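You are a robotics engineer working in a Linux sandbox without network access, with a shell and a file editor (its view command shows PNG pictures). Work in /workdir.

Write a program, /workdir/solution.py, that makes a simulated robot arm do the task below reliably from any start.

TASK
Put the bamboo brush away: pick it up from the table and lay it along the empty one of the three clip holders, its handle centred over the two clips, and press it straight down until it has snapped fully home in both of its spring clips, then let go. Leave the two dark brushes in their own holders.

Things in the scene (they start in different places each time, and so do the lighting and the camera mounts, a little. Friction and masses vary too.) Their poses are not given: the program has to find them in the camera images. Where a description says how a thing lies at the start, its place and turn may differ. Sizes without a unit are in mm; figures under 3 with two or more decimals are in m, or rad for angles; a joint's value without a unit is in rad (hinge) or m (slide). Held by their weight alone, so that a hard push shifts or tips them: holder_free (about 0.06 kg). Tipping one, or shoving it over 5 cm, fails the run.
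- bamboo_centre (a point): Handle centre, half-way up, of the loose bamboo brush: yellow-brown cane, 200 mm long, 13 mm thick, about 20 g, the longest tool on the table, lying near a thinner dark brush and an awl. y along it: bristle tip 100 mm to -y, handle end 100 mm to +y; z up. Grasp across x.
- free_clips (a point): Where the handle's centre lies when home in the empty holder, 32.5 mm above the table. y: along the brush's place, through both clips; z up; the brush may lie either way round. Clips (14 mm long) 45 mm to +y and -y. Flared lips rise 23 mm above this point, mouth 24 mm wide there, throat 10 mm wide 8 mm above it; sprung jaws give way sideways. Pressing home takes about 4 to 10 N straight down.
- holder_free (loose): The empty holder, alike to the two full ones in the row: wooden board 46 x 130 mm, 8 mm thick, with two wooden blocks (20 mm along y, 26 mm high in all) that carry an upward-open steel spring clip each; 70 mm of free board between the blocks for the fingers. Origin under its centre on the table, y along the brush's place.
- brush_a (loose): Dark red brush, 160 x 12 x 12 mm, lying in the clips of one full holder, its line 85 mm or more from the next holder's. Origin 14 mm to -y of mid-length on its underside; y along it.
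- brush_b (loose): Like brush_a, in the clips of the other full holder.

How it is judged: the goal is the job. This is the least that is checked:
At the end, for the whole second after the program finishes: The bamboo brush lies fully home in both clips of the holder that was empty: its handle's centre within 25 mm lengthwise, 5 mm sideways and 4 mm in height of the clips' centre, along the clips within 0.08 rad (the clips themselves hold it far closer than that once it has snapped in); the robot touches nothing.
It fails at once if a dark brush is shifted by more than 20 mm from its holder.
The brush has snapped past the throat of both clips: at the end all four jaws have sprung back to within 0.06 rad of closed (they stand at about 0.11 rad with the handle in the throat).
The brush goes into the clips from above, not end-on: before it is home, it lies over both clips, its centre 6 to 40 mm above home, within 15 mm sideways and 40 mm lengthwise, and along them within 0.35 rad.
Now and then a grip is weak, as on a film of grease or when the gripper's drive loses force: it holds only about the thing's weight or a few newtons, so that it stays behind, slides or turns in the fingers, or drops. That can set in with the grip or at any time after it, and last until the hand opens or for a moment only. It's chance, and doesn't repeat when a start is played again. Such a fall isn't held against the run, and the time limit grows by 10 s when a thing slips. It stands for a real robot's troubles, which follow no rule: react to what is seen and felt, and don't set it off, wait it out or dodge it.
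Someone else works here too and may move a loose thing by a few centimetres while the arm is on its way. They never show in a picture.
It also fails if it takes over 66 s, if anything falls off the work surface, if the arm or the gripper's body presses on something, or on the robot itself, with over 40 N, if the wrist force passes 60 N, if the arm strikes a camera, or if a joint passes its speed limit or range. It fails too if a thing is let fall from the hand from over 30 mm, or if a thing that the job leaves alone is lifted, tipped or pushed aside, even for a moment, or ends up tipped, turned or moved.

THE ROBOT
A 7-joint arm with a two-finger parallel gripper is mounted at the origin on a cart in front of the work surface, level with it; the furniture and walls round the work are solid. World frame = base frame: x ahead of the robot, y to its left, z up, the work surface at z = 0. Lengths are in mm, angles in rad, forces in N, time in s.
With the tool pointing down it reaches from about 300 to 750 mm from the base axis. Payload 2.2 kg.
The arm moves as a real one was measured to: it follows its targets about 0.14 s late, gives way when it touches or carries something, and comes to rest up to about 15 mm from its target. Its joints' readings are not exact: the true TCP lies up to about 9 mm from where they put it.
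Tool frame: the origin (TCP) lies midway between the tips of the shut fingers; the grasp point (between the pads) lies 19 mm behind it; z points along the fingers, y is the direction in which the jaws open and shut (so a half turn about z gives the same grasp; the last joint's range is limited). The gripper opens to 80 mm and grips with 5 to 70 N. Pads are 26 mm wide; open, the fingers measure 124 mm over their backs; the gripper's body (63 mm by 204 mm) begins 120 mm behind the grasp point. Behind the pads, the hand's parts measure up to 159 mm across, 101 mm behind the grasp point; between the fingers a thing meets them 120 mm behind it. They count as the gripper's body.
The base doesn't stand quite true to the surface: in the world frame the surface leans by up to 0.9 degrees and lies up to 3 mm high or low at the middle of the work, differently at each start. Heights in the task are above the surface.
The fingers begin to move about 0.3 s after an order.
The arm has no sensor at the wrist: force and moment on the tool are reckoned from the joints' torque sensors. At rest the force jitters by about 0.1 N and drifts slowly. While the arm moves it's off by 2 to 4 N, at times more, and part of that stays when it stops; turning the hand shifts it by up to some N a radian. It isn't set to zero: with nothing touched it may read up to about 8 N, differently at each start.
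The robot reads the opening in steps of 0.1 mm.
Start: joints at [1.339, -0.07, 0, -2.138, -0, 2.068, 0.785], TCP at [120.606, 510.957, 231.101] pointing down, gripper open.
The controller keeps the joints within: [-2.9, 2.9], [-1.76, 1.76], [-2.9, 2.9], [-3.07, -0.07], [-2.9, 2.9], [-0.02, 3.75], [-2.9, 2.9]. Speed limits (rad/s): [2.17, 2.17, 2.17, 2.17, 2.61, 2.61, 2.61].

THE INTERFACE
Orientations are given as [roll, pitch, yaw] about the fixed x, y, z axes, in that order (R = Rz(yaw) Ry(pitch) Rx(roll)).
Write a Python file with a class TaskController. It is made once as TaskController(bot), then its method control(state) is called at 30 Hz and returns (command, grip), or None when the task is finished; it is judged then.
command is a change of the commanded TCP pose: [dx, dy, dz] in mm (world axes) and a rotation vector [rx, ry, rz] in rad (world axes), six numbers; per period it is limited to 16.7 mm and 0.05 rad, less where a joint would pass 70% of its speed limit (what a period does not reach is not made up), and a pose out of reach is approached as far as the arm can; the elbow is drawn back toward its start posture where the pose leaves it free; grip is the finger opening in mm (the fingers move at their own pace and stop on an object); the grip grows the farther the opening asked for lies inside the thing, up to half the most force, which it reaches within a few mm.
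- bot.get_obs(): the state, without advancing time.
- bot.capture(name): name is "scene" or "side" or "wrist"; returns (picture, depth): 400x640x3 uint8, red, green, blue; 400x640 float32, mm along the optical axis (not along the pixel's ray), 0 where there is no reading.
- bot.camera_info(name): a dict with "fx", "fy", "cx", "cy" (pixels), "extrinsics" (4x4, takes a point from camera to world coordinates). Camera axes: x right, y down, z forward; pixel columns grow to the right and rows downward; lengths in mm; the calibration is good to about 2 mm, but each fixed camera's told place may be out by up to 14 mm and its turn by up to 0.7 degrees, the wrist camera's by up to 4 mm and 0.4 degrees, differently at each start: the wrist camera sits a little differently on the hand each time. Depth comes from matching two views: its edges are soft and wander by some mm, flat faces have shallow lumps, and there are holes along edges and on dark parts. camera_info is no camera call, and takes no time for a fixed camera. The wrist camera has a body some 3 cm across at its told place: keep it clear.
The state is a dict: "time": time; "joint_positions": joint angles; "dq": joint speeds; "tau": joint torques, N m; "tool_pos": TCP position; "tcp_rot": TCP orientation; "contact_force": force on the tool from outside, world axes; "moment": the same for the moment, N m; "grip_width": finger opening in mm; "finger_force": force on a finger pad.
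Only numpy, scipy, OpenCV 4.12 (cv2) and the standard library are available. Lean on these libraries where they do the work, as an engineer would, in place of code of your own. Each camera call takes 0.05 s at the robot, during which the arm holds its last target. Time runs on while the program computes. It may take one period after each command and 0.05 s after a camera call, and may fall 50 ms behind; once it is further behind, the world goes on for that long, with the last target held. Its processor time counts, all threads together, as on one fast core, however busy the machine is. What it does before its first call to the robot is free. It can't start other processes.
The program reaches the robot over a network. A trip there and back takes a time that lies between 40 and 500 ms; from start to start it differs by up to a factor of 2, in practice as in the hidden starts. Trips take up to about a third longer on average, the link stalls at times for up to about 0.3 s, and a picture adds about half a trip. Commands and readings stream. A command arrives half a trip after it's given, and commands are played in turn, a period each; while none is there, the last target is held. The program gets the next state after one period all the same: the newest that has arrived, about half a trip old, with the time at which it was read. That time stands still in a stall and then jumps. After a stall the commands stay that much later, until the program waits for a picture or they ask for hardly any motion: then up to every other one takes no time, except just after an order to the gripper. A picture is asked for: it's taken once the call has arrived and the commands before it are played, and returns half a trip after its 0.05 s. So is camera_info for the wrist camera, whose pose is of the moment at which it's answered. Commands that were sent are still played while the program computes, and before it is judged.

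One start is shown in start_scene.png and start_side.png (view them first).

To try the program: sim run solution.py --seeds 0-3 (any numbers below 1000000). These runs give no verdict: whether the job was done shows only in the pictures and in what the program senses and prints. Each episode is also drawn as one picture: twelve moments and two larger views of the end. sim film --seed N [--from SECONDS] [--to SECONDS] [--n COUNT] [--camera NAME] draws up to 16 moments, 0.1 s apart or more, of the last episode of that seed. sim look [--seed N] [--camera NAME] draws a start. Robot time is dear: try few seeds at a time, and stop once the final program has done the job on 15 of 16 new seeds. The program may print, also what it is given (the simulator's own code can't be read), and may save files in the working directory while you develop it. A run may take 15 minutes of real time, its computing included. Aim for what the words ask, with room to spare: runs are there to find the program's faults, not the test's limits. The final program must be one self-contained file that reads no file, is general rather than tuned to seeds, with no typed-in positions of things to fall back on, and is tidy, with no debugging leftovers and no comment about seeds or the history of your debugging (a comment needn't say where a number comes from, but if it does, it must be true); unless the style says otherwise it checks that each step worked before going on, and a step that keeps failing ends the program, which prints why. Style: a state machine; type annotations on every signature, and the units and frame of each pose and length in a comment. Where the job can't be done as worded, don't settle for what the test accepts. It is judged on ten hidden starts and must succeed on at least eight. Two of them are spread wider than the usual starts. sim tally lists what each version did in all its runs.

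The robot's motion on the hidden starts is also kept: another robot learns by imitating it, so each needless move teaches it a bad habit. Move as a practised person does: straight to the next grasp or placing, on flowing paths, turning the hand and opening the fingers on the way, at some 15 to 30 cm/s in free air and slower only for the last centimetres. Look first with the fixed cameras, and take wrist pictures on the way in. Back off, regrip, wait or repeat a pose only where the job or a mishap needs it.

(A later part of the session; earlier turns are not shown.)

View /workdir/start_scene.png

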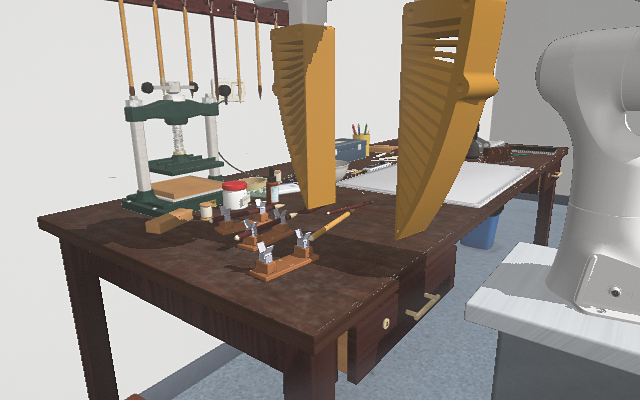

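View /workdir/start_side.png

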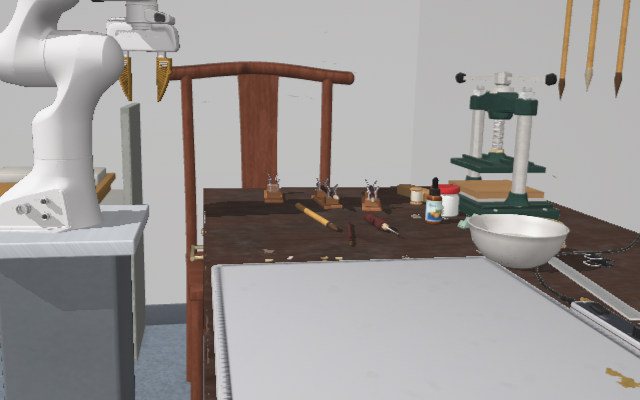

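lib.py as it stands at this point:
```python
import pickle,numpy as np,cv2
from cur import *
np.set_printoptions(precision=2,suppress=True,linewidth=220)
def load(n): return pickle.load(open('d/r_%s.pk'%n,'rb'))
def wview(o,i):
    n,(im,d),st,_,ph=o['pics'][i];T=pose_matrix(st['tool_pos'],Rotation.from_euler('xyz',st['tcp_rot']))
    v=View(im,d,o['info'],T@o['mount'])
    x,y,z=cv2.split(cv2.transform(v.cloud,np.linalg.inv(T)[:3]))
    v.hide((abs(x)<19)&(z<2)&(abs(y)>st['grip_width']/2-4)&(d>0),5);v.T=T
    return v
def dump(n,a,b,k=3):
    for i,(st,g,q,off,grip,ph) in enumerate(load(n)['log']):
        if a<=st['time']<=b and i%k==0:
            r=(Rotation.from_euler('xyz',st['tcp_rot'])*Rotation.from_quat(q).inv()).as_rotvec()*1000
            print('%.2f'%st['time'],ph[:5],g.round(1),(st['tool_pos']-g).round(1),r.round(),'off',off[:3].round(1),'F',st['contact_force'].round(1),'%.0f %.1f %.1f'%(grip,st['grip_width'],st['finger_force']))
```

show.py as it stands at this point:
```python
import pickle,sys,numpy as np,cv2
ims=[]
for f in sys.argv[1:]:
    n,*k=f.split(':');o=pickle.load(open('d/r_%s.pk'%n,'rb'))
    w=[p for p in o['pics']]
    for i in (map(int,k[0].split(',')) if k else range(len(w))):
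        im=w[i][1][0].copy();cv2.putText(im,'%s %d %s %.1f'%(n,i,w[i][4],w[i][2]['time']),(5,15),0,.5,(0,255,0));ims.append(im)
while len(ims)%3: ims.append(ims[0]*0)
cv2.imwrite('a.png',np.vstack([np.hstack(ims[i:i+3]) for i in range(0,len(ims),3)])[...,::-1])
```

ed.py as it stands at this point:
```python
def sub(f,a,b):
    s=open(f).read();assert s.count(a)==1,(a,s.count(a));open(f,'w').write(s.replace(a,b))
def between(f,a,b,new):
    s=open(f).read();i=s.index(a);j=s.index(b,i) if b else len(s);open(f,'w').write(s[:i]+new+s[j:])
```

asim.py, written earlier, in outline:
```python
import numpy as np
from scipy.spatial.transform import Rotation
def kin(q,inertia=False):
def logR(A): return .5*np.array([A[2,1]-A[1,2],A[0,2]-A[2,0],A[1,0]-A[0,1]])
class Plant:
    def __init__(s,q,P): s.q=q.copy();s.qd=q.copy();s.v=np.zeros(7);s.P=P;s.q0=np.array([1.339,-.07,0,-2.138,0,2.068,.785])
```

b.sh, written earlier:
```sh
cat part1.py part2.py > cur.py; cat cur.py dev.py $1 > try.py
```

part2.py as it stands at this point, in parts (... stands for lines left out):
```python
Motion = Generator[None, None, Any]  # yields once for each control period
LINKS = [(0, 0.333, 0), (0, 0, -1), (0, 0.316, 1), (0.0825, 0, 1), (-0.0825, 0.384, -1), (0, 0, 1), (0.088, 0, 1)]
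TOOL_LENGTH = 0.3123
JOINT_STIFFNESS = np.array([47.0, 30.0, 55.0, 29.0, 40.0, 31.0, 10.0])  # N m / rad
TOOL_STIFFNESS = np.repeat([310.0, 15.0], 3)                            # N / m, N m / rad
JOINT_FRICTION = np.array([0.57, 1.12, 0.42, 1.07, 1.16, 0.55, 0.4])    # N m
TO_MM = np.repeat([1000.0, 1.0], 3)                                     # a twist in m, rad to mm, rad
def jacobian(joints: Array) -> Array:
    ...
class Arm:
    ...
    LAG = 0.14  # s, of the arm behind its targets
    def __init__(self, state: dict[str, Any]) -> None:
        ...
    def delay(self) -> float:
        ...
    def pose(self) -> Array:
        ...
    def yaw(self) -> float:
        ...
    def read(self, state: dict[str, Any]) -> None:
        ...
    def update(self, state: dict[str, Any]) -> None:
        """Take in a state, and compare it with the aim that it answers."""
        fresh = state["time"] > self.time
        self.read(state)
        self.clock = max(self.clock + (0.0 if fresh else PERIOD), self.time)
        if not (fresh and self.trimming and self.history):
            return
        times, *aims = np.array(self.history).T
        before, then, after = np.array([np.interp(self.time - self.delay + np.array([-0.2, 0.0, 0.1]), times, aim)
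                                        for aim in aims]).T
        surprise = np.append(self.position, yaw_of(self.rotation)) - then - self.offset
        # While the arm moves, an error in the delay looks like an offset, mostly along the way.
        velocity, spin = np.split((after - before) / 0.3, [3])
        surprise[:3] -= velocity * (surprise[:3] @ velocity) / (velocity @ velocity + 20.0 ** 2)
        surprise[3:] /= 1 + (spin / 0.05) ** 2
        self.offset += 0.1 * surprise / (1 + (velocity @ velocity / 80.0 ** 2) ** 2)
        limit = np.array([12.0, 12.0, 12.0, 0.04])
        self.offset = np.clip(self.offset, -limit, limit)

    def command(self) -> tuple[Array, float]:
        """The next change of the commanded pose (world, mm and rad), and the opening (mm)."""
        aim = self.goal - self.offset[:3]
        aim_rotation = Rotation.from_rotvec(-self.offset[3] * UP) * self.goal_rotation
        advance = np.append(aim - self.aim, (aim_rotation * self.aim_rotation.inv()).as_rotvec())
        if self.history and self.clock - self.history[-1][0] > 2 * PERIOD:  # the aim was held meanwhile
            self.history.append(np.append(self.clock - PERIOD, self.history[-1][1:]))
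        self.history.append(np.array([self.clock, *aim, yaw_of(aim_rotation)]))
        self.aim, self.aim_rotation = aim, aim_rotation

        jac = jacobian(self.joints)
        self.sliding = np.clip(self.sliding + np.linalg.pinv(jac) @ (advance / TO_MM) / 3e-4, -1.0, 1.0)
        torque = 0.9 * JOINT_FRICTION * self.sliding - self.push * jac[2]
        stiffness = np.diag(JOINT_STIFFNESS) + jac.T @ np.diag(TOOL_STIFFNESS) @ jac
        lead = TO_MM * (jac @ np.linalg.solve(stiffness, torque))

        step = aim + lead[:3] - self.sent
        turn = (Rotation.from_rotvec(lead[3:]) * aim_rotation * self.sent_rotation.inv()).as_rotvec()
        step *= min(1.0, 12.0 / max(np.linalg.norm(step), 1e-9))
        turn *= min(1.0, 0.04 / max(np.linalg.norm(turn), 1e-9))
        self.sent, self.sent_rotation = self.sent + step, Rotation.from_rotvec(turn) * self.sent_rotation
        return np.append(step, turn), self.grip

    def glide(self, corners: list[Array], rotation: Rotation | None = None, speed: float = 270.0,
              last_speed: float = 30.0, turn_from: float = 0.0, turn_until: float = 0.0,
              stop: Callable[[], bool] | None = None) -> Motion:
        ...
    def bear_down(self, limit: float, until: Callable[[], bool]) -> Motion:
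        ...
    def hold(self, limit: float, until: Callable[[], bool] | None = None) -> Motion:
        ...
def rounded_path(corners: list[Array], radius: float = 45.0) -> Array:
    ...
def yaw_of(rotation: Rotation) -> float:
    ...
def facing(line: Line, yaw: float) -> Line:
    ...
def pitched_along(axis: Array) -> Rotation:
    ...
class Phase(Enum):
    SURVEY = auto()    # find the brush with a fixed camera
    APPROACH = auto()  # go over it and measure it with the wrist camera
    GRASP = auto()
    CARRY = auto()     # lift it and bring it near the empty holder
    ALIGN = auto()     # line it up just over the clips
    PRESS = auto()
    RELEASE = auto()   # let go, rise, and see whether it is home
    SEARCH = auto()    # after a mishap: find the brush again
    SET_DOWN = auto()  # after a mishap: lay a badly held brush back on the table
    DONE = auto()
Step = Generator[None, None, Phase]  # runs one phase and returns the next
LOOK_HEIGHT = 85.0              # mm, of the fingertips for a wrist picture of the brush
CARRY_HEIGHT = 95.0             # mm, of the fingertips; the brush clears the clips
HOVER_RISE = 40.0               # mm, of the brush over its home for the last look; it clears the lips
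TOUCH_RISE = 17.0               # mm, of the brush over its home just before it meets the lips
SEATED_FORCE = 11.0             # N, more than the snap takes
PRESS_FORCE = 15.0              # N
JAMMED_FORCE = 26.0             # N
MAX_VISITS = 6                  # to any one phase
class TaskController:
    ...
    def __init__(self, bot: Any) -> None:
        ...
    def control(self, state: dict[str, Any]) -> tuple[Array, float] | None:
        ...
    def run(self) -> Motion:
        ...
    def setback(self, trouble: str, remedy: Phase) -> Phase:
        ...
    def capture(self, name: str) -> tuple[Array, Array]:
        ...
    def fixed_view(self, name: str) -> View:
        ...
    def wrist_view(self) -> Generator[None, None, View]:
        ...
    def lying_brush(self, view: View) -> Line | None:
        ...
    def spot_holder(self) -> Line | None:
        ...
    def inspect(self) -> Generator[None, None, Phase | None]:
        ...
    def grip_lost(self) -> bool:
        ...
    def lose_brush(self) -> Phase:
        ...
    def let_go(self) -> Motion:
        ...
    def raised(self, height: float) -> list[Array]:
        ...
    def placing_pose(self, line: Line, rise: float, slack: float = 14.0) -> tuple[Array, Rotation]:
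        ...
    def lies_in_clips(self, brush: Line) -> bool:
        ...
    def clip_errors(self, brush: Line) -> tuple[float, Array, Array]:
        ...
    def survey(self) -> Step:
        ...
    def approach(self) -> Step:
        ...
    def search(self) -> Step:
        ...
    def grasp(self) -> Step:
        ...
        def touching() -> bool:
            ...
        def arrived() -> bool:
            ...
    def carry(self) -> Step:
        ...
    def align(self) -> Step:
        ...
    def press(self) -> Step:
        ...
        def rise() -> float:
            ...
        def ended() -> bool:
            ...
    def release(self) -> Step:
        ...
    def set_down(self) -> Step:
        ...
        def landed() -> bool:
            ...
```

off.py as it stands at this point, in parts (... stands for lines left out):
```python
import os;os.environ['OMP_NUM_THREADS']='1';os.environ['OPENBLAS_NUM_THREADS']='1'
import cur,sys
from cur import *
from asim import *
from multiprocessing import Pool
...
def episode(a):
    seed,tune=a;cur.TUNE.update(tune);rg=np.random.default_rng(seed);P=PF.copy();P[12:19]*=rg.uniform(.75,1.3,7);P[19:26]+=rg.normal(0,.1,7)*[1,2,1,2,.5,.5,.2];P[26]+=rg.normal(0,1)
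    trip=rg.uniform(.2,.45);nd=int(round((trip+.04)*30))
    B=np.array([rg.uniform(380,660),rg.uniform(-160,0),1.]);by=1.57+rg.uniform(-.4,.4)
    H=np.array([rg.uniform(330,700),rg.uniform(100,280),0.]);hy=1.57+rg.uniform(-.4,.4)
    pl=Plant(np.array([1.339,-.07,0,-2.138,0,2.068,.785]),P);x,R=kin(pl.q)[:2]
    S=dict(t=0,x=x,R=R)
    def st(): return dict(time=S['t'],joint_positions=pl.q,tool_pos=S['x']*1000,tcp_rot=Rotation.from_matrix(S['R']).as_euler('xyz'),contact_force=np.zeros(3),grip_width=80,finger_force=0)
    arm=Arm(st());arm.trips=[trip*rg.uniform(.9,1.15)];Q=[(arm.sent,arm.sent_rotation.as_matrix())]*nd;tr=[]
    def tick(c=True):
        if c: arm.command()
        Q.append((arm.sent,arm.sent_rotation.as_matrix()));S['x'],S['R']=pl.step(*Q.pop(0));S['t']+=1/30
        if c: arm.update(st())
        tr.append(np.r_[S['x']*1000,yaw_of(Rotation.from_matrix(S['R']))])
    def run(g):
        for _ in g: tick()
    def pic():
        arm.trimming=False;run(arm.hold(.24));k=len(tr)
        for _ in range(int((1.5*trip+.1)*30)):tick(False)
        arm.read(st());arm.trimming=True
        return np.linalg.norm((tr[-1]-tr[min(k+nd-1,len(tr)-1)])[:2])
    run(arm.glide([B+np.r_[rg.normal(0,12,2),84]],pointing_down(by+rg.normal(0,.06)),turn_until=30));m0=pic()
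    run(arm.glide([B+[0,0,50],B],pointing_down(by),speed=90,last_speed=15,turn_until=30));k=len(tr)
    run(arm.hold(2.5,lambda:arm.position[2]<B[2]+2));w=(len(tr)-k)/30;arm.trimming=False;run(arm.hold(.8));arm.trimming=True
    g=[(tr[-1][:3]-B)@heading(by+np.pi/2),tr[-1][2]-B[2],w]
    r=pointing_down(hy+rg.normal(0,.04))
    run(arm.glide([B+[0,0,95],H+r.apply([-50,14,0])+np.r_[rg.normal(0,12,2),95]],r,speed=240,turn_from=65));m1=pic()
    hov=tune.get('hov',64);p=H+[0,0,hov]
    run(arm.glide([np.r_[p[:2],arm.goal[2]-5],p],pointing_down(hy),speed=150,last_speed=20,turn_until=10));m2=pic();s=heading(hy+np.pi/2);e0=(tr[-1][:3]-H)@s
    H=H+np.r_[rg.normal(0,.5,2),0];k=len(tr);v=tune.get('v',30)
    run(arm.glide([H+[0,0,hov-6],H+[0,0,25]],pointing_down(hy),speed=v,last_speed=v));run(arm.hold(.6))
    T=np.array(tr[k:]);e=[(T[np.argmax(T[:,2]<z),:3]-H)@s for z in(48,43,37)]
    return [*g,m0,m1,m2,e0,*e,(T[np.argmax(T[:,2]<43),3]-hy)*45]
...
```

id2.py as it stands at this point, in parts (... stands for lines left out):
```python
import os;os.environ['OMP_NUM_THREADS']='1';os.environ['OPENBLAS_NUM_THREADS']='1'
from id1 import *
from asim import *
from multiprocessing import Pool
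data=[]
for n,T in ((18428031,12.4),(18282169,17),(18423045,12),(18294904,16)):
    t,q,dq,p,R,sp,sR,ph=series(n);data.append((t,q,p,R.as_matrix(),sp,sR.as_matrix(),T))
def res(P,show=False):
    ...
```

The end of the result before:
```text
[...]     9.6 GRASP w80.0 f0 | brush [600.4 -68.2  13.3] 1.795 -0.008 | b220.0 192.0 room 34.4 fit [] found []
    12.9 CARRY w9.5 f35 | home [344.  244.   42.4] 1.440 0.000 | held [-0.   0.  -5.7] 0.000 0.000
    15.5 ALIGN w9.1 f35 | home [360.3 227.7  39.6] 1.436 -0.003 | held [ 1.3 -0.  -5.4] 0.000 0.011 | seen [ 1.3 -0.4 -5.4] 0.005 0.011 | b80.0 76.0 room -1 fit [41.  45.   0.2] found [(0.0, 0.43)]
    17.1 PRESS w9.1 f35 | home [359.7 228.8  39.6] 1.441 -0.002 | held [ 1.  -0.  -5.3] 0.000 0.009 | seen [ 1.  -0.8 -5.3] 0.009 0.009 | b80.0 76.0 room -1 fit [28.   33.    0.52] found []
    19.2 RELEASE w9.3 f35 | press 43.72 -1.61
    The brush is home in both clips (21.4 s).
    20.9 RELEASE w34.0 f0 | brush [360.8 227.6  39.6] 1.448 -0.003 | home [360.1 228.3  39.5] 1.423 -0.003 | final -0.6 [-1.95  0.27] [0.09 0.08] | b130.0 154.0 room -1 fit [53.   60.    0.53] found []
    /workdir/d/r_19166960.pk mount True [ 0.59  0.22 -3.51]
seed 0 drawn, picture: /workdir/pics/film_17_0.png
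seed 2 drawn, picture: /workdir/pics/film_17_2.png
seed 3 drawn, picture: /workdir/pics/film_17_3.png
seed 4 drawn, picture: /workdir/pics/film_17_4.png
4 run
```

```bash
cd /workdir; python3 -c "
from lib import *
dump(19166960,5.8,8.3,2);print();dump(19166960,11.3,13.3,3);print();dump(19147866,5.8,7.2,3);print();dump(19154462,5.8,7.5,3);print();dump(19166960,17.5,20,3)
o=load(19154462);v=wview(o,3);v.hide((v.depth>0)&(v.height>61.5),4)
r=spot_empty_holder(v,np.array([428,120,20.]),np.array([150.,130]));print([(round(a,2),round(b,2),l.centre,round(l.yaw,2)) for a,b,l in v.found]);print(fit_holder(v,r),v.dbg[1:])
o=load(19166960)
told=np.linalg.inv(pose_matrix(o['log'][0][0]['tool_pos'],Rotation.from_euler('xyz',o['log'][0][0]['tcp_rot'])))@o['info']['extrinsics']
for i in (1,3):
    v=wview(o,i);v.hidden[:]=0;m=calibrate_mount(v,told,80.);print(m[:3,3]-told[:3,3],Rotation.from_matrix((np.linalg.inv(told)@m)[:3,:3]).as_rotvec()*1000)
"; python3 show.py 19154462:3,5 19166960:1,3,4,5
```

View /workdir/a.png

```text
5.81 GRASP [596.1 -65.1  19.4] [-4.8  2.  40.7] [ 1.  3. 23.] off [-0.6  1.2 -3.2] F [ 0.4 -1.2  0.6] 34 65.1 0.0
5.88 GRASP [596.1 -65.1  16.1] [-4.1  1.  37.5] [-1.  2. 17.] off [-0.8  1.1 -3.2] F [ 0.1 -1.   0.8] 34 58.5 0.0
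5.94 GRASP [596.1 -65.2  13.4] [-3.7  0.  33.5] [-2.  2. 16.] off [-0.9  1.1 -3.2] F [-1.7 -2.4 -0.1] 34 51.8 0.0
6.00 GRASP [596.1 -65.2  11.2] [-3.5 -0.9 30. ] [-3.  2. 15.] off [-1.1  1.  -3.2] F [-0.4 -0.8 -1.4] 34 46.1 0.0
6.07 GRASP [596.1 -65.2   9.4] [-3.4 -1.8 25.4] [-3.  2. 14.] off [-1.3  0.9 -3.2] F [ 0.8 -2.4 -1.2] 34 39.4 0.0
6.14 GRASP [596.1 -65.2   8. ] [-3.4 -2.6 20.2] [-3.  2. 13.] off [-1.5  0.7 -3.2] F [ 0.4 -2.3 -0.6] 34 35.1 0.0
6.21 GRASP [596.1 -65.2   6.8] [-3.5 -2.9 15.9] [-3.  2. 12.] off [-1.8  0.4 -3.2] F [ 1.  -1.7  0.8] 34 34.2 0.0
6.28 GRASP [596.1 -65.2   6.8] [-3.6 -2.8 11.3] [-2.  3. 12.] off [-2.1  0.1 -3.3] F [-0.1 -2.7  0.3] 34 34.0 0.0
6.33 GRASP [596.1 -65.2   6.8] [-3.8 -2.5  7.9] [-1.  3. 12.] off [-2.4 -0.1 -3.3] F [-0.6 -4.1  1.1] 34 34.0 0.0
6.41 GRASP [596.1 -65.2   6.8] [-3.8 -1.7  4.6] [ 1.  5. 12.] off [-2.9 -0.2 -3.4] F [-0.7 -3.   0.1] 34 34.0 0.0
6.47 GRASP [596.1 -65.2   6.8] [-3.  -1.   2.5] [ 3.  5. 13.] off [-3.2 -0.2 -3.4] F [-0.6 -1.3 -0.9] 34 34.0 0.0
6.54 GRASP [596.1 -65.2   6.8] [-2.  -0.4  1.1] [ 4.  5. 10.] off [-3.2 -0.2 -3.4] F [-0.9 -2.   0.6] 0 34.0 0.0
7.29 GRASP [596.1 -65.2   6.8] [ 3.6  4.7 -0.2] [ 10.   1. -15.] off [-3.2 -0.2 -3.4] F [ 1.5 -2.  -0.2] 0 20.7 0.0
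7.37 GRASP [596.1 -65.2   6.8] [ 3.6  4.8 -0.2] [ 10.   1. -14.] off [-3.2 -0.2 -3.4] F [ 1.5 -1.5 -0.4] 0 13.3 0.0
7.43 CARRY [596.1 -65.2   8.8] [ 3.6  4.9 -2.2] [ 10.   1. -14.] off [-2.9  0.3 -3.5] F [ 1.2 -1.6 -0.4] 0 10.6 35.0
7.50 CARRY [596.1 -65.2  13.5] [ 3.6  4.9 -6.9] [ 10.   1. -14.] off [-2.3  1.1 -3.5] F [ 1.  -1.7 -0.6] 0 10.6 35.0
7.57 CARRY [596.1 -65.2  20.8] [  3.6   4.9 -14.2] [ 10.   1. -14.] off [-1.8  1.8 -3.5] F [ 1.  -1.6 -0.7] 0 9.9 26.2
7.63 CARRY [596.1 -65.2  30.8] [  3.6   4.9 -24.2] [ 10.   1. -14.] off [-1.4  2.4 -3.6] F [ 1.  -1.9 -0.8] 0 12.6 2.4
7.70 CARRY [596.1 -65.2  43.5] [  3.6   5.  -36.9] [ 10.   1. -14.] off [-1.   2.8 -3.6] F [ 0.8 -1.8 -1.2] 0 12.9 0.6
7.77 CARRY [596.  -65.1  58.8] [  3.7   4.6 -52.3] [  8.   2. -12.] off [-0.8  3.2 -3.6] F [ 2.  -1.1 -1.8] 0 12.9 0.5
7.83 CARRY [594.3 -63.3  74.6] [  5.2   0.9 -67.7] [-0.  3. -2.] off [-0.6  3.2 -3.6] F [ 1.8 -0.4 -1.2] 0 12.9 0.5
7.90 CARRY [589.  -57.7  88.4] [ 10.8  -6.6 -80.1] [-6.  2.  8.] off [-0.3  2.9 -3.7] F [ 0.  -0.3 -1.6] 0 12.9 0.5
7.97 CARRY [580.  -48.2  97.3] [ 20.  -17.5 -85.8] [-10.   2.  19.] off [-0.1  2.6 -3.7] F [ 0.  -0.8 -1.8] 0 12.8 0.5
8.03 CARRY [569.2 -36.9 100.6] [ 30.6 -29.4 -83.6] [-13.   3.  27.] off [ 0.   2.4 -3.8] F [ 0.4 -0.2 -3. ] 0 12.5 0.5
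8.10 SEARC [570.5 -38.1 101.6] [ 29.1 -28.3 -76.2] [-14.   4.  27.] off [ 0.   2.4 -3.8] F [-0.8 -2.  -2.7] 80 4.2 0.0
8.17 SEARC [573.3 -40.8 104. ] [ 25.6 -25.2 -67.2] [-14.   6.  27.] off [ 0.1  2.4 -3.8] F [ 1.4 -1.5 -3.3] 80 1.0 0.0
8.23 SEARC [577.9 -45.2 107.7] [ 20.3 -20.2 -56.6] [-13.   6.  27.] off [ 0.1  2.4 -3.8] F [ 0.9 -1.5 -1.3] 80 0.5 0.0
8.30 SEARC [583.2 -50.4 112.1] [ 13.9 -13.2 -44.8] [-12.   6.  24.] off [ 0.1  2.4 -3.8] F [-1.  -1.   0.2] 80 0.5 0.0

11.34 GRASP [600.4 -68.1  18.4] [-1.   0.3 37. ] [15. -1. -8.] off [-0.5  2.2 -2.9] F [-0.1 -1.7  1.7] 34 34.0 0.0
11.44 GRASP [600.4 -68.2  14.2] [-0.9  0.4 32.5] [15. -1. -6.] off [-0.5  2.2 -2.9] F [-0.4 -0.8  0.2] 34 34.0 0.0
11.54 GRASP [600.5 -68.2  11.1] [-0.9  0.4 26.8] [14. -1. -5.] off [-0.6  2.2 -2.9] F [ 0.2 -0.7 -0.9] 34 34.0 0.0
11.64 GRASP [600.5 -68.2   8.9] [-1.   0.2 20.3] [14. -1. -4.] off [-0.7  2.2 -2.8] F [ 1.6 -0.8 -1.7] 34 34.0 0.0
11.73 GRASP [600.5 -68.2   7.8] [-1.1  0.1 14.1] [13. -0. -4.] off [-0.8  2.2 -2.8] F [ 1.  -1.6 -0.8] 34 34.0 0.0
11.84 GRASP [600.5 -68.2   7.8] [-1.3  0.1  7.3] [13.  0. -4.] off [-1.   2.2 -2.9] F [ 0.2 -1.7 -0.7] 34 34.0 0.0
11.94 GRASP [600.5 -68.2   7.8] [-1.5  0.1  3. ] [13.  0. -4.] off [-1.3  2.2 -2.9] F [ 0.2 -1.2 -0.2] 34 34.0 0.0
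12.04 GRASP [600.5 -68.2   7.8] [-1.7  0.2  0.3] [14.  1. -4.] off [-1.4  2.2 -3. ] F [ 0.5 -1.4 -0.4] 0 34.0 0.0
12.14 GRASP [600.5 -68.2   7.8] [-2.   0.5 -1.3] [15.  2. -4.] off [-1.4  2.2 -3. ] F [ 0.5 -0.6 -0.8] 0 34.0 0.0
12.24 GRASP [600.5 -68.2   7.8] [-0.8  0.6 -1.6] [14.  2. -3.] off [-1.4  2.2 -3. ] F [ 0.1  0.1 -0.8] 0 34.0 0.0
12.34 GRASP [600.5 -68.2   7.8] [ 0.3  0.6 -1.1] [13.  2.  0.] off [-1.4  2.2 -3. ] F [ 0.3 -0.6  1. ] 0 34.0 0.0
12.44 GRASP [600.5 -68.2   7.8] [ 1.   0.5 -0.4] [11.  2.  3.] off [-1.4  2.2 -3. ] F [-0.3 -0.2 -0.3] 0 34.0 0.0
12.54 GRASP [600.5 -68.2   7.8] [ 1.3  0.6 -0.1] [11.  2.  4.] off [-1.4  2.2 -3. ] F [ 0.3 -0.3 -0.7] 0 34.0 0.0
12.64 GRASP [600.5 -68.2   7.8] [ 1.3  0.6 -0.1] [11.  2.  5.] off [-1.4  2.2 -3. ] F [-0.1 -0.1 -0.3] 0 31.2 0.0
12.74 GRASP [600.5 -68.2   7.8] [ 1.3  0.5 -0.1] [11.  2.  6.] off [-1.4  2.2 -3. ] F [-0.2 -0.5 -0.3] 0 22.3 0.0
12.84 GRASP [600.5 -68.2   7.8] [ 1.2  0.4 -0.2] [11.  3.  6.] off [-1.4  2.2 -3. ] F [ 0.2 -0.8 -0.3] 0 12.5 2.4
12.94 CARRY [600.5 -68.2  11.8] [ 1.2  0.4 -4.2] [11.  3.  6.] off [-1.1  2.3 -3. ] F [-0.3 -0.8 -0.1] 0 9.1 35.0
13.04 CARRY [600.5 -68.2  21.8] [  1.2   0.4 -14.2] [11.  3.  7.] off [-0.8  2.4 -3.1] F [-0.3 -0.8 -0.2] 0 9.1 35.0
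13.14 CARRY [600.5 -68.2  37.8] [  1.3   0.4 -30.2] [11.  3.  7.] off [-0.6  2.4 -3.1] F [-0.4 -0.5  0. ] 0 9.1 35.0
13.24 CARRY [600.4 -68.1  59.8] [  1.4   0.2 -52.2] [11.  3.  8.] off [-0.5  2.5 -3.1] F [-0.3 -0.4  0. ] 0 9.1 35.0

5.81 GRASP [ 462.8 -141.9    5.7] [-2.6  1.  14.9] [-1.  0. -0.] off [-2.4  0.9 -1.8] F [-1.3  3.5 -3. ] 34 34.0 0.0
5.91 GRASP [ 462.8 -141.9    4.4] [-3.2  1.2  9.3] [-2.  2.  1.] off [-2.8  1.1 -1.8] F [-0.5  0.7 -1.5] 34 34.0 0.0
6.01 GRASP [ 462.8 -141.9    4.4] [-3.4  1.1  4.5] [-3.  6.  2.] off [-3.5  1.3 -1.9] F [-0.6  3.  -3. ] 34 34.0 0.0
6.10 GRASP [ 462.8 -141.9    4.4] [-1.9  0.7  2. ] [-4.  8.  2.] off [-3.8  1.4 -2. ] F [-0.9  3.5 -3.6] 34 34.0 0.0
6.78 GRASP [ 462.8 -141.9    4.4] [ 3.3  0.5 -0.5] [ 3.  5. -1.] off [-3.7  1.4 -2. ] F [-1.4  2.5 -1.9] 0 26.3 0.0
6.88 GRASP [ 462.8 -141.9    4.4] [ 3.3  0.5 -0.5] [ 3.  5. -1.] off [-3.7  1.4 -2. ] F [-1.4  2.8 -2.3] 0 17.5 0.0
6.98 CARRY [ 462.8 -141.9    6.4] [ 3.4  0.5 -2.4] [ 3.  5. -2.] off [-3.4  1.4 -2.1] F [-1.7  2.7 -1.7] 0 10.6 35.0
7.08 CARRY [ 462.8 -141.9   14.4] [  3.4   0.6 -10.5] [ 3.  5. -2.] off [-2.6  1.5 -2.2] F [-1.8  2.6 -1.1] 0 10.6 35.0
7.18 CARRY [ 462.8 -141.9   28.4] [  3.7   0.7 -24.5] [ 4.  5. -3.] off [-1.9  1.7 -2.2] F [-1.5  3.  -0.4] 0 10.6 35.0

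5.80 GRASP [633.4 -32.2  13.3] [-5.3 -0.3 35.4] [-3.  5. 10.] off [-1.6  0.8 -3.7] F [-0.8 -0.5 -0.7] 34 41.0 0.0
5.90 GRASP [633.4 -32.2   9.1] [-3.7 -2.6 30.6] [-3.  5.  7.] off [-1.8  0.5 -3.7] F [-1.5  1.6 -1. ] 34 34.9 0.0
6.00 GRASP [633.4 -32.1   6. ] [-2.8 -3.5 24.2] [-3.  3.  5.] off [-2.   0.2 -3.7] F [ 0.1 -0.1 -1.3] 34 34.1 0.0
6.10 GRASP [633.4 -32.1   3.8] [-2.5 -3.3 17.5] [-2.  2.  5.] off [-2.2 -0.1 -3.6] F [ 0.2  0.4 -2.4] 34 34.0 0.0
6.20 GRASP [633.4 -32.1   2.8] [-2.6 -2.4 11.1] [-1.  3.  6.] off [-2.5 -0.4 -3.7] F [ 1.2 -1.  -1.5] 34 34.0 0.0
6.30 GRASP [633.4 -32.1   2.8] [-2.9 -1.1  5.6] [2. 4. 6.] off [-3.  -0.5 -3.7] F [ 1.5 -3.1 -2.4] 34 34.0 0.0
6.40 GRASP [633.4 -32.1   2.8] [-2.1  0.1  2.3] [4. 5. 7.] off [-3.4 -0.4 -3.8] F [ 0.1 -0.5 -1.5] 34 34.0 0.0
7.09 GRASP [633.4 -32.1   2.8] [3.1 3.4 0.4] [ 14.   1. -10.] off [-3.4 -0.3 -3.8] F [-0.2 -1.  -1.6] 0 29.3 0.0
7.19 GRASP [633.4 -32.1   2.8] [3.1 3.4 0.4] [ 14.   1. -10.] off [-3.4 -0.3 -3.8] F [-0.5 -0.5 -1.2] 0 19.9 0.0
7.29 CARRY [633.4 -32.1   3.5] [ 3.1  3.5 -0.3] [ 14.   1. -10.] off [-3.4 -0.3 -3.8] F [-1.1 -0.6 -0.9] 0 10.6 35.1
7.39 CARRY [633.4 -32.1   9.5] [ 3.1  3.6 -6.3] [ 14.   1. -10.] off [-2.5  0.7 -3.7] F [-0.9 -0.  -1.5] 0 10.6 35.0
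7.49 CARRY [633.4 -32.1  21.5] [  3.2   3.6 -18.3] [13.  2. -9.] off [-1.9  1.4 -3.7] F [-1.4  0.1 -1.2] 0 10.6 35.0

17.67 PRESS [359.9 227.2  71.5] [-1.9 -4.5  0.9] [-4.  1.  1.] off [-1.2 -0.6 -3.4] F [-0.4  0.7 -0.4] 0 9.1 35.0
17.77 PRESS [359.7 227.5  68.6] [-1.8 -4.8  3.9] [-3.  1. -0.] off [-1.7 -1.5 -3.6] F [-0.3  0.7 -0.4] 0 9.1 35.0
17.88 PRESS [359.7 227.7  65.6] [-1.7 -5.   6.9] [-3.  1. -2.] off [-2.  -2.1 -3.8] F [-0.5  0.8 -0.2] 0 9.1 35.0
17.98 PRESS [359.6 227.8  62.6] [-1.7 -5.1  9.9] [-2.  1. -3.] off [-2.3 -2.6 -3.9] F [-0.4  0.6 -0.2] 0 9.1 35.0
18.07 PRESS [359.6 227.8  59.6] [-1.5 -3.9 13.1] [-2.  0. -2.] off [-2.4 -2.8 -3.9] F [-1.4 -0.6  0.1] 0 9.1 35.0
18.17 PRESS [359.6 227.8  56.6] [-1.4 -1.7 15.7] [-2.  0. -1.] off [-2.5 -2.6 -3.6] F [-0.4 -1.3 -0.2] 0 9.1 35.0
18.27 PRESS [359.6 227.8  53.6] [-1.3  0.7 16.7] [-3.  0.  1.] off [-2.7 -2.1 -3.1] F [-1.1 -1.5 -0.8] 0 9.1 35.0
18.38 PRESS [359.6 227.8  50.6] [-1.1  1.7 16.8] [-3.  1.  2.] off [-2.8 -1.6 -2.8] F [ 0.1 -1.5 -0.5] 0 9.1 35.0
18.48 PRESS [359.6 227.8  47.6] [-0.4  1.7 16.4] [-3.  0.  2.] off [-2.9 -1.3 -2.6] F [-1.9  0.5 -0.2] 0 9.1 35.0
18.57 PRESS [359.6 227.8  44.6] [ 0.7  0.9 16. ] [-3. -1.  1.] off [-2.6 -1.4 -2.5] F [-2.1 -0.8 -0.7] 0 9.1 35.0
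18.68 PRESS [359.6 227.8  41.6] [ 1.6 -0.3 15.5] [-3. -1. -1.] off [-2.3 -1.6 -2.4] F [-2.9 -1.2 -0.5] 0 9.1 35.0
18.77 PRESS [359.6 227.8  38.6] [ 2.2 -1.6 15.1] [-2. -1. -3.] off [-1.9 -2.1 -2.2] F [-1.8  0.1  1.1] 0 9.1 35.0
18.88 PRESS [359.6 227.8  35.6] [ 2.7 -2.2 15.1] [-2. -1. -4.] off [-1.5 -2.5 -2.1] F [-2.4 -0.7  5. ] 0 9.1 35.0
18.98 PRESS [359.6 227.8  34.3] [ 3.  -1.9 14.8] [-1. -2. -4.] off [-1.5 -2.5 -2.1] F [-2.2 -1.5  7.1] 0 9.2 35.0
19.07 PRESS [359.6 227.8  34.3] [ 1.9 -1.5 10.8] [-2. -2. -2.] off [-1.5 -2.5 -2.1] F [-0.9 -0.5  3. ] 0 9.1 35.0
19.17 PRESS [359.6 227.8  34.3] [ 0.4 -1.   4. ] [-2. -1. -1.] off [-1.5 -2.5 -2.1] F [ 1.  -0.5  3.3] 0 9.1 35.0
19.27 RELEA [359.5 227.7  33.8] [-0.3 -0.5 -0.7] [-4.  1.  0.] off [-1.5 -2.5 -2.1] F [-5.2 -3.3 21.6] 34 9.3 35.0
19.38 RELEA [359.1 227.5  32.5] [ 0.1 -0.2  0.7] [-3.  1.  0.] off [-1.5 -2.5 -2.1] F [-5.1 -3.9 21.2] 34 9.2 35.0
19.48 RELEA [358.7 227.2  31.2] [0.5 0.1 2. ] [-4.  1.  0.] off [-1.5 -2.5 -2.1] F [-5.1 -3.9 21.3] 34 9.2 35.0
19.57 RELEA [358.7 227.2  31.2] [0.5 0.1 2. ] [-4.  1.  0.] off [-1.5 -2.5 -2.1] F [-5.1 -3.6 21.3] 34 9.2 35.0
19.68 RELEA [358.7 227.2  31.2] [0.5 0.1 2. ] [-4.  1.  0.] off [-1.5 -2.5 -2.1] F [-5.  -3.5 21. ] 34 9.2 35.0
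19.77 RELEA [358.7 227.2  31.2] [0.7 0.2 2.3] [-3.  0.  0.] off [-1.5 -2.5 -2.1] F [-4.5 -2.5 14.4] 34 9.2 35.0
19.88 RELEA [358.7 227.2  31.2] [1.  0.4 2.5] [-3. -1.  0.] off [-1.5 -2.5 -2.1] F [-3.8 -1.5  8.3] 34 10.1 20.7
19.98 RELEA [358.7 227.2  31.8] [1.2 0.7 1.7] [-2. -2.  1.] off [-1.5 -2.5 -2.1] F [-1.5  0.8 -0.1] 34 17.7 0.0
[(1.0, 0.63, array([558.  , 138.  ,  36.11]), 1.44), (0.0, 0.38, array([442.  , 102.  ,  34.46]), 1.44)]
None (41, 45, np.float64(0.7339222384568647))
[ 0.6   0.21 -3.53] [ 2.42 -1.11  7.03]
[ 0.46 -0.41 -3.36] [1.17 1.1  2.06]
```

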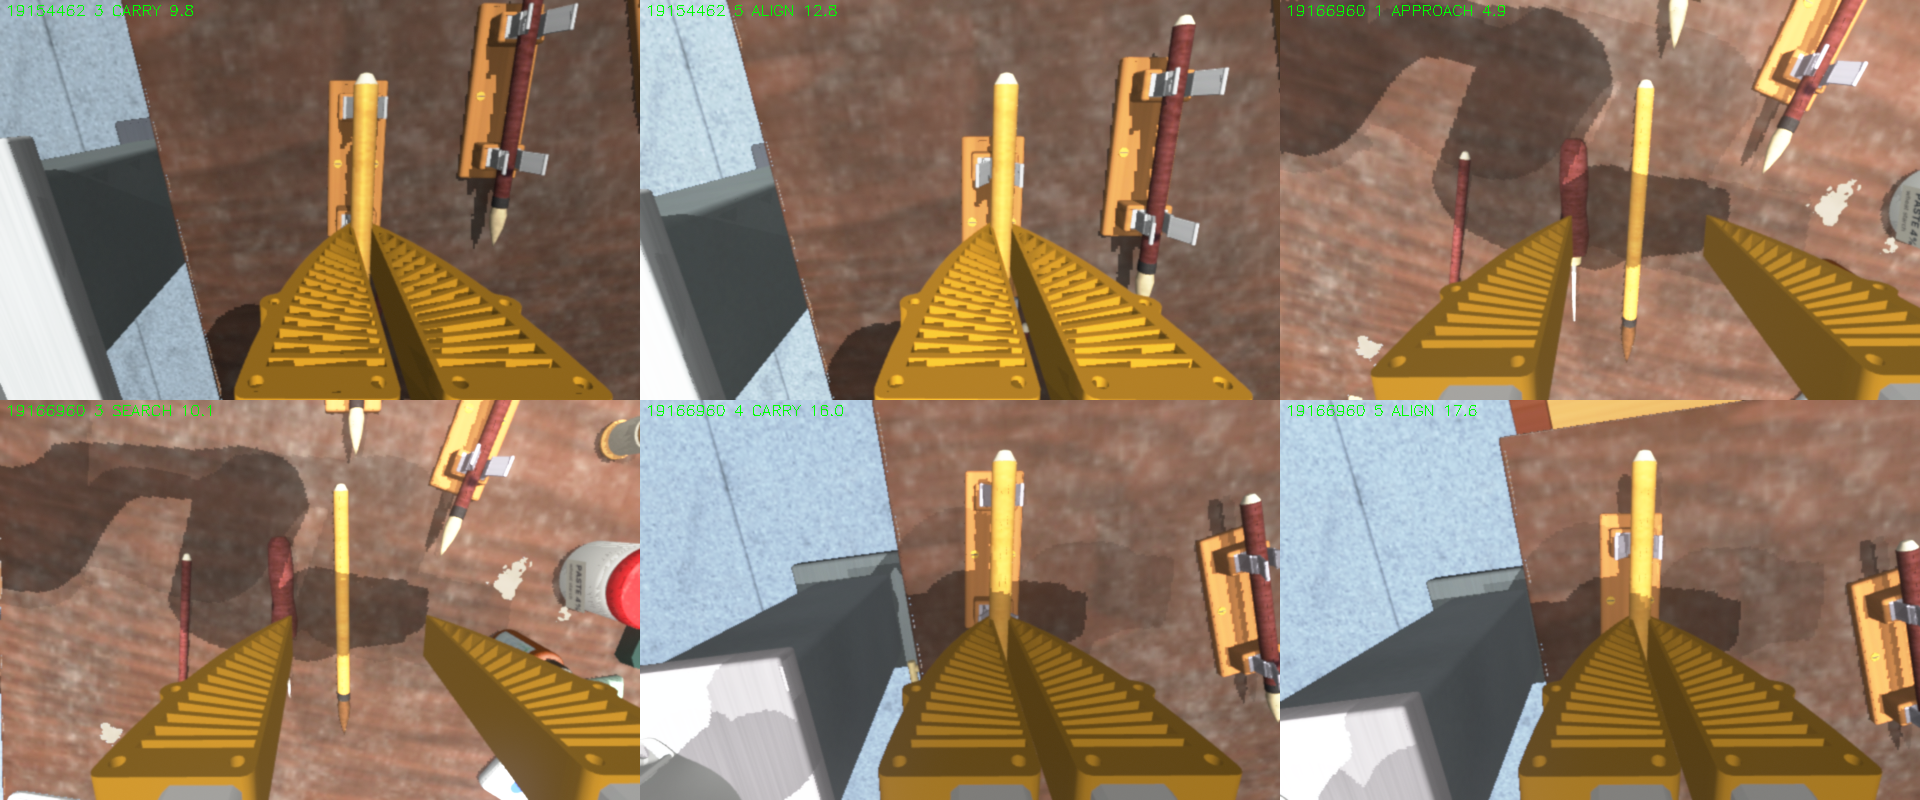

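```bash
cd /workdir; python3 - <<'E'
from ed import *
f='part2.py'
sub(f,"TO_MM = ","TUNE = dict(ff=0.9, gain=0.1, eps=3e-4, fb=1.0, lag=0.0,v0=20.)\nTO_MM = ")
sub(f,"self.offset += 0.1 *","self.offset += TUNE['gain'] *");sub(f,"/ 3e-4,","/ TUNE['eps'],");sub(f,"torque = 0.9 *","torque = TUNE['ff'] *")
sub(f,"self.time - self.delay +","self.time - self.delay - TUNE['lag'] +")
sub(f,"        if self.history and self.clock","""        g = np.append(self.goal - getattr(self,'pg',self.goal), (self.goal_rotation * getattr(self,'pr',self.goal_rotation).inv()).as_rotvec());self.pg=self.goal;self.pr=self.goal_rotation
        advance = g + TUNE['fb'] * (advance - g)
        if self.history and self.clock""")
f='off.py'
sub(f,"rg.uniform(.75,1.3,7)","rg.uniform(.75,1.2,7)*rg.uniform(.8,1.15)")
sub(f,"rg.uniform(.9,1.15)","rg.uniform(.75,1.2)")
sub(f,"tune.get('hov',64)","tune.get('hov',66)")
sub(f,"range(32)","range(48)")
sub(f,"rg.normal(0,.06)","rg.normal(0,.08)")
sub(f,"arm.trimming=False;run(arm.hold(.8))","arm.trimming=False;run(arm.hold(.9))")
E
sh b.sh; python3 off.py "[dict(),dict(ff=0),dict(fb=0),dict(fb=0,ff=.7),dict(fb=0,ff=.7,eps=1e-3),dict(fb=0,ff=.7,gain=.2),dict(fb=0,ff=.7,gain=.05),dict(fb=0,ff=.7,lag=.06),dict(ff=.5),dict(ff=.7,gain=.04),dict(ff=.7,fb=.1),dict(ff=.9,gain=0.)]"
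python3 -c "
from lib import *
o=load(19154462);v=wview(o,3);v.hide((v.depth>0)&(v.height>61.5),4)
r=spot_empty_holder(v,np.array([428,120,20.]),np.array([150.,130]));fit_holder(v,r);print(v.dbg[0].round(1).tolist())
im=v.picture.copy();im[v.hidden]//=2;im=cv2.resize(im[60:260,300:420],None,fx=5,fy=5,interpolation=0)
for e in v.dbg[0]: cv2.circle(im,(int((e[0]-300)*5+2),int((e[1]-60)*5+2)),2,(0,255,0),-1)
cv2.imwrite('a.png',im[...,::-1])"
```

View /workdir/a.png

```text
grasp lat, z, wait | pic motion x3 | hover, 48,43,37, yaw
{} 
  rms [1.15 2.25 0.44 0.84 0.79 0.44 1.3  0.54 0.63 0.64 0.12] 
  max [3.2  6.32 1.23 1.52 1.38 1.15 2.68 1.67 1.95 1.86 0.35] meanz -1.63
{'ff': 0} 
  rms [0.72 1.66 0.88 0.66 0.8  0.38 2.68 0.96 0.8  0.66 0.34] 
  max [1.82 5.48 1.47 1.29 1.3  0.66 5.01 2.46 2.13 1.59 0.9 ] meanz -1.08
{'fb': 0} 
  rms [2.64 3.17 0.35 0.85 0.74 0.34 1.13 0.57 0.56 0.47 0.12] 
  max [4.26 6.65 0.7  1.52 1.24 1.08 2.7  1.72 1.6  1.49 0.36] meanz -2.87
{'fb': 0, 'ff': 0.7} 
  rms [2.06 2.77 0.4  0.8  0.74 0.29 1.54 0.66 0.61 0.51 0.15] 
  max [3.84 6.21 0.83 1.42 1.22 0.91 4.19 2.84 2.51 1.81 0.34] meanz -2.34
{'fb': 0, 'ff': 0.7, 'eps': 0.001} 
  rms [2.09 2.94 0.4  0.81 0.75 0.3  1.44 0.62 0.61 0.56 0.15] 
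  max [3.94 5.83 0.77 1.48 1.22 0.82 4.09 2.77 2.53 2.08 0.47] meanz -2.54
{'fb': 0, 'ff': 0.7, 'gain': 0.2} 
  rms [2.02 2.6  0.49 0.81 0.75 0.28 1.83 0.67 0.55 0.51 0.13] 
  max [3.64 6.37 1.47 1.42 1.23 0.89 4.31 1.71 1.49 1.3  0.35] meanz -2.0
{'fb': 0, 'ff': 0.7, 'gain': 0.05} 
  rms [2.06 3.5  0.33 0.8  0.74 0.3  1.46 0.69 0.66 0.58 0.17] 
  max [3.92 6.22 0.6  1.42 1.22 0.93 4.14 2.82 2.62 2.37 0.41] meanz -3.29
{'fb': 0, 'ff': 0.7, 'lag': 0.06} 
  rms [2.02 2.14 0.5  0.8  0.75 0.31 1.55 0.69 0.61 0.51 0.14] 
  max [3.69 5.25 1.2  1.42 1.22 0.92 4.05 2.86 2.6  1.85 0.34] meanz -1.65
{'ff': 0.5} 
  rms [1.01 2.05 0.59 0.75 0.76 0.42 1.74 0.63 0.6  0.6  0.25] 
  max [3.16 5.55 1.27 1.3  1.22 0.83 3.49 1.43 1.45 1.51 0.66] meanz -1.51
{'ff': 0.7, 'gain': 0.04} 
  rms [0.91 2.85 0.31 0.8  0.74 0.34 1.68 0.55 0.51 0.47 0.18] 
  max [2.79 6.01 0.53 1.42 1.23 1.02 3.88 1.62 1.66 1.45 0.46] meanz -2.46
{'ff': 0.7, 'fb': 0.1} 
  rms [1.57 2.48 0.47 0.8  0.75 0.29 1.76 0.71 0.66 0.6  0.15] 
  max [3.13 6.7  1.6  1.42 1.23 0.92 4.2  2.84 2.49 1.98 0.35] meanz -1.55
{'ff': 0.9, 'gain': 0.0} 
  rms [2.36 7.62 0.21 0.85 0.74 0.35 2.26 1.65 1.58 1.49 0.19] 
  max [ 5.36 13.15  0.37  1.52  1.24  1.1   3.7   2.98  2.77  2.65  0.47] meanz -7.18
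[[380.2, 217.2], [380.3, 213.8], [380.2, 210.5], [380.8, 200.3], [381.1, 196.9], [381.3, 193.4], [381.3, 189.9], [381.5, 186.5], [382.1, 179.4], [382.2, 175.9], [382.2, 172.3], [382.4, 168.7], [382.6, 165.1], [383.2, 161.5], [383.2, 157.8], [383.3, 154.1], [383.4, 150.4], [383.7, 146.7], [384.1, 143.0], [384.2, 139.2], [384.2, 135.4], [384.4, 131.6], [384.8, 127.8], [385.3, 120.1], [386.6, 92.3], [387.1, 88.2], [387.2, 84.1], [327.8, 224.4], [327.9, 217.9], [327.8, 214.7], [327.9, 211.4], [328.2, 208.1], [328.1, 204.8], [328.1, 201.5], [328.1, 198.1], [328.1, 194.8], [328.2, 191.4], [328.3, 188.0], [328.2, 184.6], [328.3, 181.2], [328.3, 177.7], [328.2, 174.2], [328.3, 170.7], [328.3, 167.2], [328.4, 163.7], [328.5, 160.2], [328.5, 156.6], [328.6, 153.0], [328.7, 149.4], [328.7, 145.7], [328.7, 142.1], [328.8, 138.4], [328.9, 134.7], [329.0, 131.0], [329.1, 127.3], [329.1, 119.7], [329.1, 115.9], [329.3, 112.1], [329.2, 108.2], [329.2, 104.3], [329.3, 100.4], [329.3, 96.5], [329.3, 92.6], [329.3, 88.6], [329.4, 84.6], [384.9, 80.1], [347.2, 79.9], [342.5, 80.1], [337.8, 80.1]]
```

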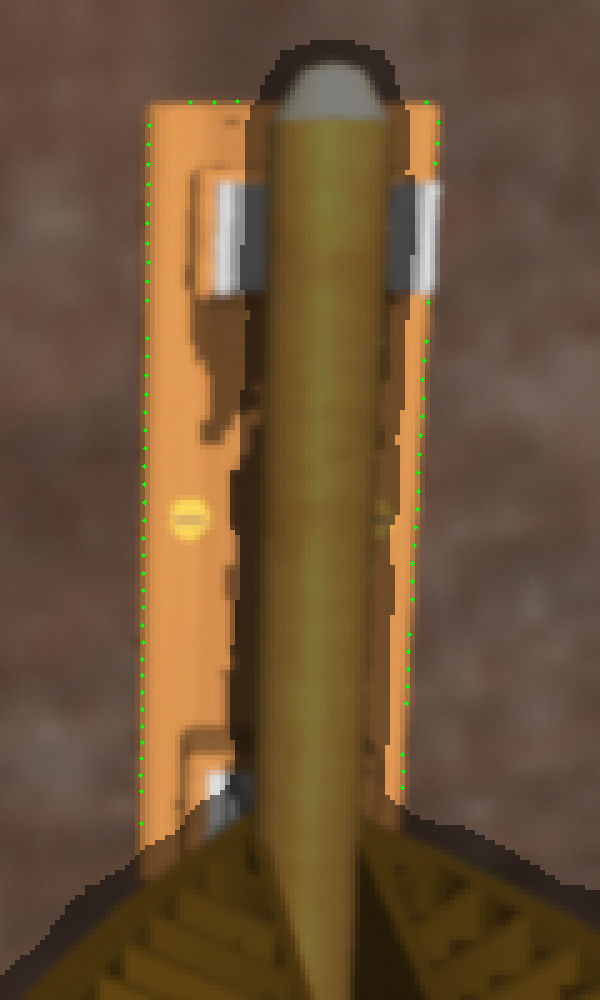

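```bash
cd /workdir; cat > id3.py <<'E'
import os;os.environ['OMP_NUM_THREADS']='1';os.environ['OPENBLAS_NUM_THREADS']='1'
from lib import *
from asim import *
def series(n):
    o=load(n);L=o['log']
    t=np.array([l[0]['time'] for l in L]);q=np.array([l[0]['joint_positions'] for l in L])
    p=np.array([l[0]['tool_pos'] for l in L]);R=Rotation.from_euler('xyz',[l[0]['tcp_rot'] for l in L]).as_matrix()
    a=Arm(L[0][0]);sp=[];sR=[]
    for l in L:
        a.read(l[0]);a.goal=l[1];a.goal_rotation=Rotation.from_quat(l[2]);a.offset=l[3];a.command();sp.append(a.sent);sR.append(a.sent_rotation.as_matrix())
    T=[l[0]['time'] for l in L if l[5]=='PRESS'][0]+1.3
    return t,q,p,R,np.array(sp),np.array(sR),T
def replay(d,P,trip):
    t,q,p,R,sp,sR,T=d;pl=Plant(q[0],P);g=np.arange(0,T,1/30);X=[]
    for u in g:
        w=u-trip-P[27];k=max(np.searchsorted(t,w)-1,0);a=np.clip((w-t[k])/(t[k+1]-t[k]+1e-9),0,1) if t[k+1]-t[k]<.2 else np.clip((w-t[k+1])*30+1,0,1)
        j=min(np.searchsorted(t,u+.12),len(t)-1)
        x,Rr=pl.step(sp[k]+a*(sp[k+1]-sp[k]),sR[k],q[j]);X.append(np.r_[x*1000,Rotation.from_matrix(Rr@np.diag([1,-1,-1])).as_rotvec()*1000])
    X=np.array(X);Y=np.c_[p,Rotation.from_matrix(R@np.diag([1,-1,-1])).as_rotvec()*1000]
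    return np.array([np.interp(t,g+1/30,c) for c in X.T]).T-Y
if __name__=='__main__':
    P=np.load('P.npy')
    for n,tr in((19147866,.225),(19166960,.3),(19154462,.25)):
        d=series(n);E=replay(d,P,tr)
        for i in range(0,len(d[0]),6):
            if 4.3<d[0][i]<7.6:print('%.2f'%d[0][i],d[4][i].round(1),d[2][i].round(1),E[i].round(1))
        print()
E
python3 id3.py
```

```text
4.81 [ 466.1 -133.7   70.5] [ 458.1 -119.6   82.7] [ 0.2 -1.7 -0.1 -1.6 -0.  -0.8]
5.00 [ 467.7 -142.6   55.3] [ 458.5 -120.2   82.3] [ 0.3 -1.4 -0.1 -3.   1.6 -0.9]
5.21 [ 463.3 -142.9   35.3] [ 459.5 -128.5   74.4] [ 0.6 -1.5 -0.2 -3.4  0.6 -3.5]
5.41 [ 463.4 -143.2   18. ] [ 460.1 -138.3   58.5] [ 0.1 -1.3 -0.5 -1.7 -1.  -0.8]
5.61 [ 465.1 -143.6    7.9] [ 460.2 -141.5   38.9] [ 0.2 -0.  -0.4 -0.4 -2.3  1.3]
5.81 [ 469.8 -145.2    2.6] [ 460.1 -140.9   20.7] [ 0.4  0.4 -0.5 -0.5 -2.3  1.4]
6.01 [ 469.7 -144.7    2.8] [ 459.4 -140.8    8.9] [ 1.4  0.3 -0.2 -2.5 -3.4  1.3]
6.78 [ 469.5 -143.1    4.1] [ 466.1 -141.4    3.9] [-1.  -1.  -1.1 -1.5 -0.3  0.9]
6.98 [ 461.6 -141.    13.7] [ 466.1 -141.3    3.9] [-1.  -1.  -1.1 -1.5 -0.2  1. ]
7.18 [ 460.1 -141.3   35.9] [ 466.5 -141.1    3.9] [-1.4 -0.9 -1.2 -1.6  0.9  1.8]
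7.38 [ 459.8 -138.5   79.7] [ 466.8 -142.6    5.5] [-2.3  0.2 -1.1  4.  -1.3  0.4]
7.58 [ 469.  -101.8  105.6] [ 466.  -142.    21.7] [-2.7  1.3 -0.4  6.5  0.1  1.3]

4.33 [591.7 -61.3  83.2] [576.2 -54.9  85.8] [ 0.5  1.5 -0.8  2.1 -6.7  0.9]
5.14 [596.4 -63.1  73.1] [587.9 -59.9  81.5] [-0.3  0.8 -0.8  0.4 -3.8 -1.2]
5.34 [600.6 -64.3  56.6] [587.9 -59.8  81.5] [-0.3  0.7 -0.8  0.4 -3.7 -1.3]
5.54 [595.7 -66.6  38.1] [588.9 -59.2  79.3] [-0.  -0.1 -0.7 -0.5 -3.9 -2.4]
5.74 [596.1 -66.9  21.1] [590.7 -62.2  66.3] [ 1.1 -1.   0.4 -2.3 -3.6  1. ]
5.94 [599.1 -67.1  11.3] [592.4 -65.1  46.9] [ 0.7  0.2  0.3  0.5 -3.5  0.9]
6.14 [603.3 -66.1   6. ] [592.7 -67.7  28.1] [ 0.7  2.  -0.4  1.8 -4.7  3.1]
6.33 [602.7 -62.5   6.6] [592.3 -67.6  14.7] [ 0.9  1.6 -0.4  0.7 -4.4  2.8]
6.54 [603.4 -63.3   6.9] [594.1 -65.6   7.9] [ 1.6  0.7 -0.1  0.6 -6.7  1.5]
7.43 [593.3 -67.1  17.6] [599.7 -60.3   6.6] [-0.9 -1.9 -0.9  0.8 -1.8  0.6]

5.00 [627.8 -14.7  72. ] [616.2  -3.3  81.2] [-0.3  0.3 -0.7  1.1 -2.8 -1.7]
5.20 [634.2 -25.6  59.7] [616.2  -3.1  81. ] [-0.  -0.1 -0.6  0.7 -3.  -1.4]
5.40 [638.5 -32.6  43.9] [618.1  -8.5  76.3] [ 2.  -2.1 -0.4 -1.2 -3.3 -0.8]
5.60 [634.  -34.3  25.4] [623.1 -22.3  64.5] [ 2.6 -1.4 -0.6 -0.6 -4.5 -1.2]
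5.80 [634.8 -33.6  11.8] [628.1 -32.5  48.7] [ 2.3  0.6 -1.   0.8 -5.9  0.4]
6.00 [641.  -33.1   4.7] [630.6 -35.7  30.2] [ 1.1  2.  -1.5  3.  -5.1  1.9]
6.20 [641.  -30.6   2. ] [630.9 -34.5  13.9] [ 0.9  2.1 -1.3  2.8 -4.   2.2]
6.40 [640.6 -30.8   3.3] [631.3 -32.    5.1] [ 1.9  0.8 -0.4 -0.  -3.9  1.3]
7.19 [640.6 -31.3   3.4] [636.5 -28.7   3.2] [-0.4 -1.6 -1.1 -2.3  2.   3.1]
7.39 [630.3 -34.8  18.3] [636.6 -28.5   3.2] [-0.5 -1.9 -1.1 -2.4  1.9  2.8]
7.59 [629.4 -33.3  48.2] [636.8 -28.5   3.1] [-0.7 -1.6 -1.3  0.5 -0.2  1.1]
```

```bash
cd /workdir; sed -i 's/rg.uniform(.8,1.15)/rg.uniform(.65,1.1)/' off.py; python3 off.py "[dict(),dict(ff=0,lag=.04),dict(ff=.35,lag=.04),dict(ff=.5,lag=.04),dict(ff=.5,lag=.04,gain=.06),dict(ff=.35,lag=.04,gain=.07),dict(ff=.5,lag=.04,gain=.07,eps=1e-3),dict(ff=.5,lag=.04,gain=.1,fb=0)]"
```

```text
grasp lat, z, wait | pic motion x3 | hover, 48,43,37, yaw
{} 
  rms [1.24 2.25 0.41 0.78 0.79 0.45 1.33 0.5  0.61 0.66 0.12] 
  max [3.35 4.22 1.17 1.5  1.46 1.23 2.64 1.7  1.56 1.56 0.36] meanz -1.55
{'ff': 0, 'lag': 0.04} 
  rms [0.66 1.48 0.93 0.6  0.79 0.39 2.5  0.87 0.74 0.63 0.31] 
  max [1.89 4.62 1.6  1.18 1.19 0.67 4.91 2.68 2.36 1.81 0.81] meanz -0.85
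{'ff': 0.35, 'lag': 0.04} 
  rms [0.78 1.57 0.72 0.67 0.77 0.4  1.83 0.59 0.54 0.52 0.27] 
  max [2.73 3.94 1.33 1.22 1.18 0.78 4.27 1.53 1.43 1.4  0.73] meanz -1.07
{'ff': 0.5, 'lag': 0.04} 
  rms [0.98 1.57 0.69 0.7  0.75 0.4  1.54 0.62 0.6  0.58 0.19] 
  max [2.93 3.67 1.47 1.3  1.19 0.82 3.03 1.4  1.48 1.44 0.47] meanz -1.08
{'ff': 0.5, 'lag': 0.04, 'gain': 0.06} 
  rms [0.99 1.73 0.45 0.7  0.75 0.36 1.63 0.56 0.52 0.47 0.2 ] 
  max [2.91 3.59 1.2  1.3  1.19 0.82 3.9  1.59 1.45 1.08 0.53] meanz -1.18
{'ff': 0.35, 'lag': 0.04, 'gain': 0.07} 
  rms [0.91 1.72 0.59 0.67 0.76 0.37 1.79 0.62 0.53 0.47 0.27] 
  max [2.67 4.82 1.23 1.22 1.18 0.77 4.21 1.97 1.7  1.17 0.77] meanz -1.14
{'ff': 0.5, 'lag': 0.04, 'gain': 0.07, 'eps': 0.001} 
  rms [1.04 1.85 0.49 0.71 0.75 0.28 1.82 0.49 0.45 0.46 0.19] 
  max [2.68 4.81 1.33 1.33 1.18 0.75 5.02 1.19 1.15 1.17 0.53] meanz -1.15
{'ff': 0.5, 'lag': 0.04, 'gain': 0.1, 'fb': 0} 
  rms [1.61 2.12 0.56 0.7  0.74 0.28 1.81 0.66 0.53 0.46 0.2 ] 
  max [3.4  5.5  1.37 1.3  1.18 0.75 5.08 2.28 1.65 1.26 0.52] meanz -1.59
```

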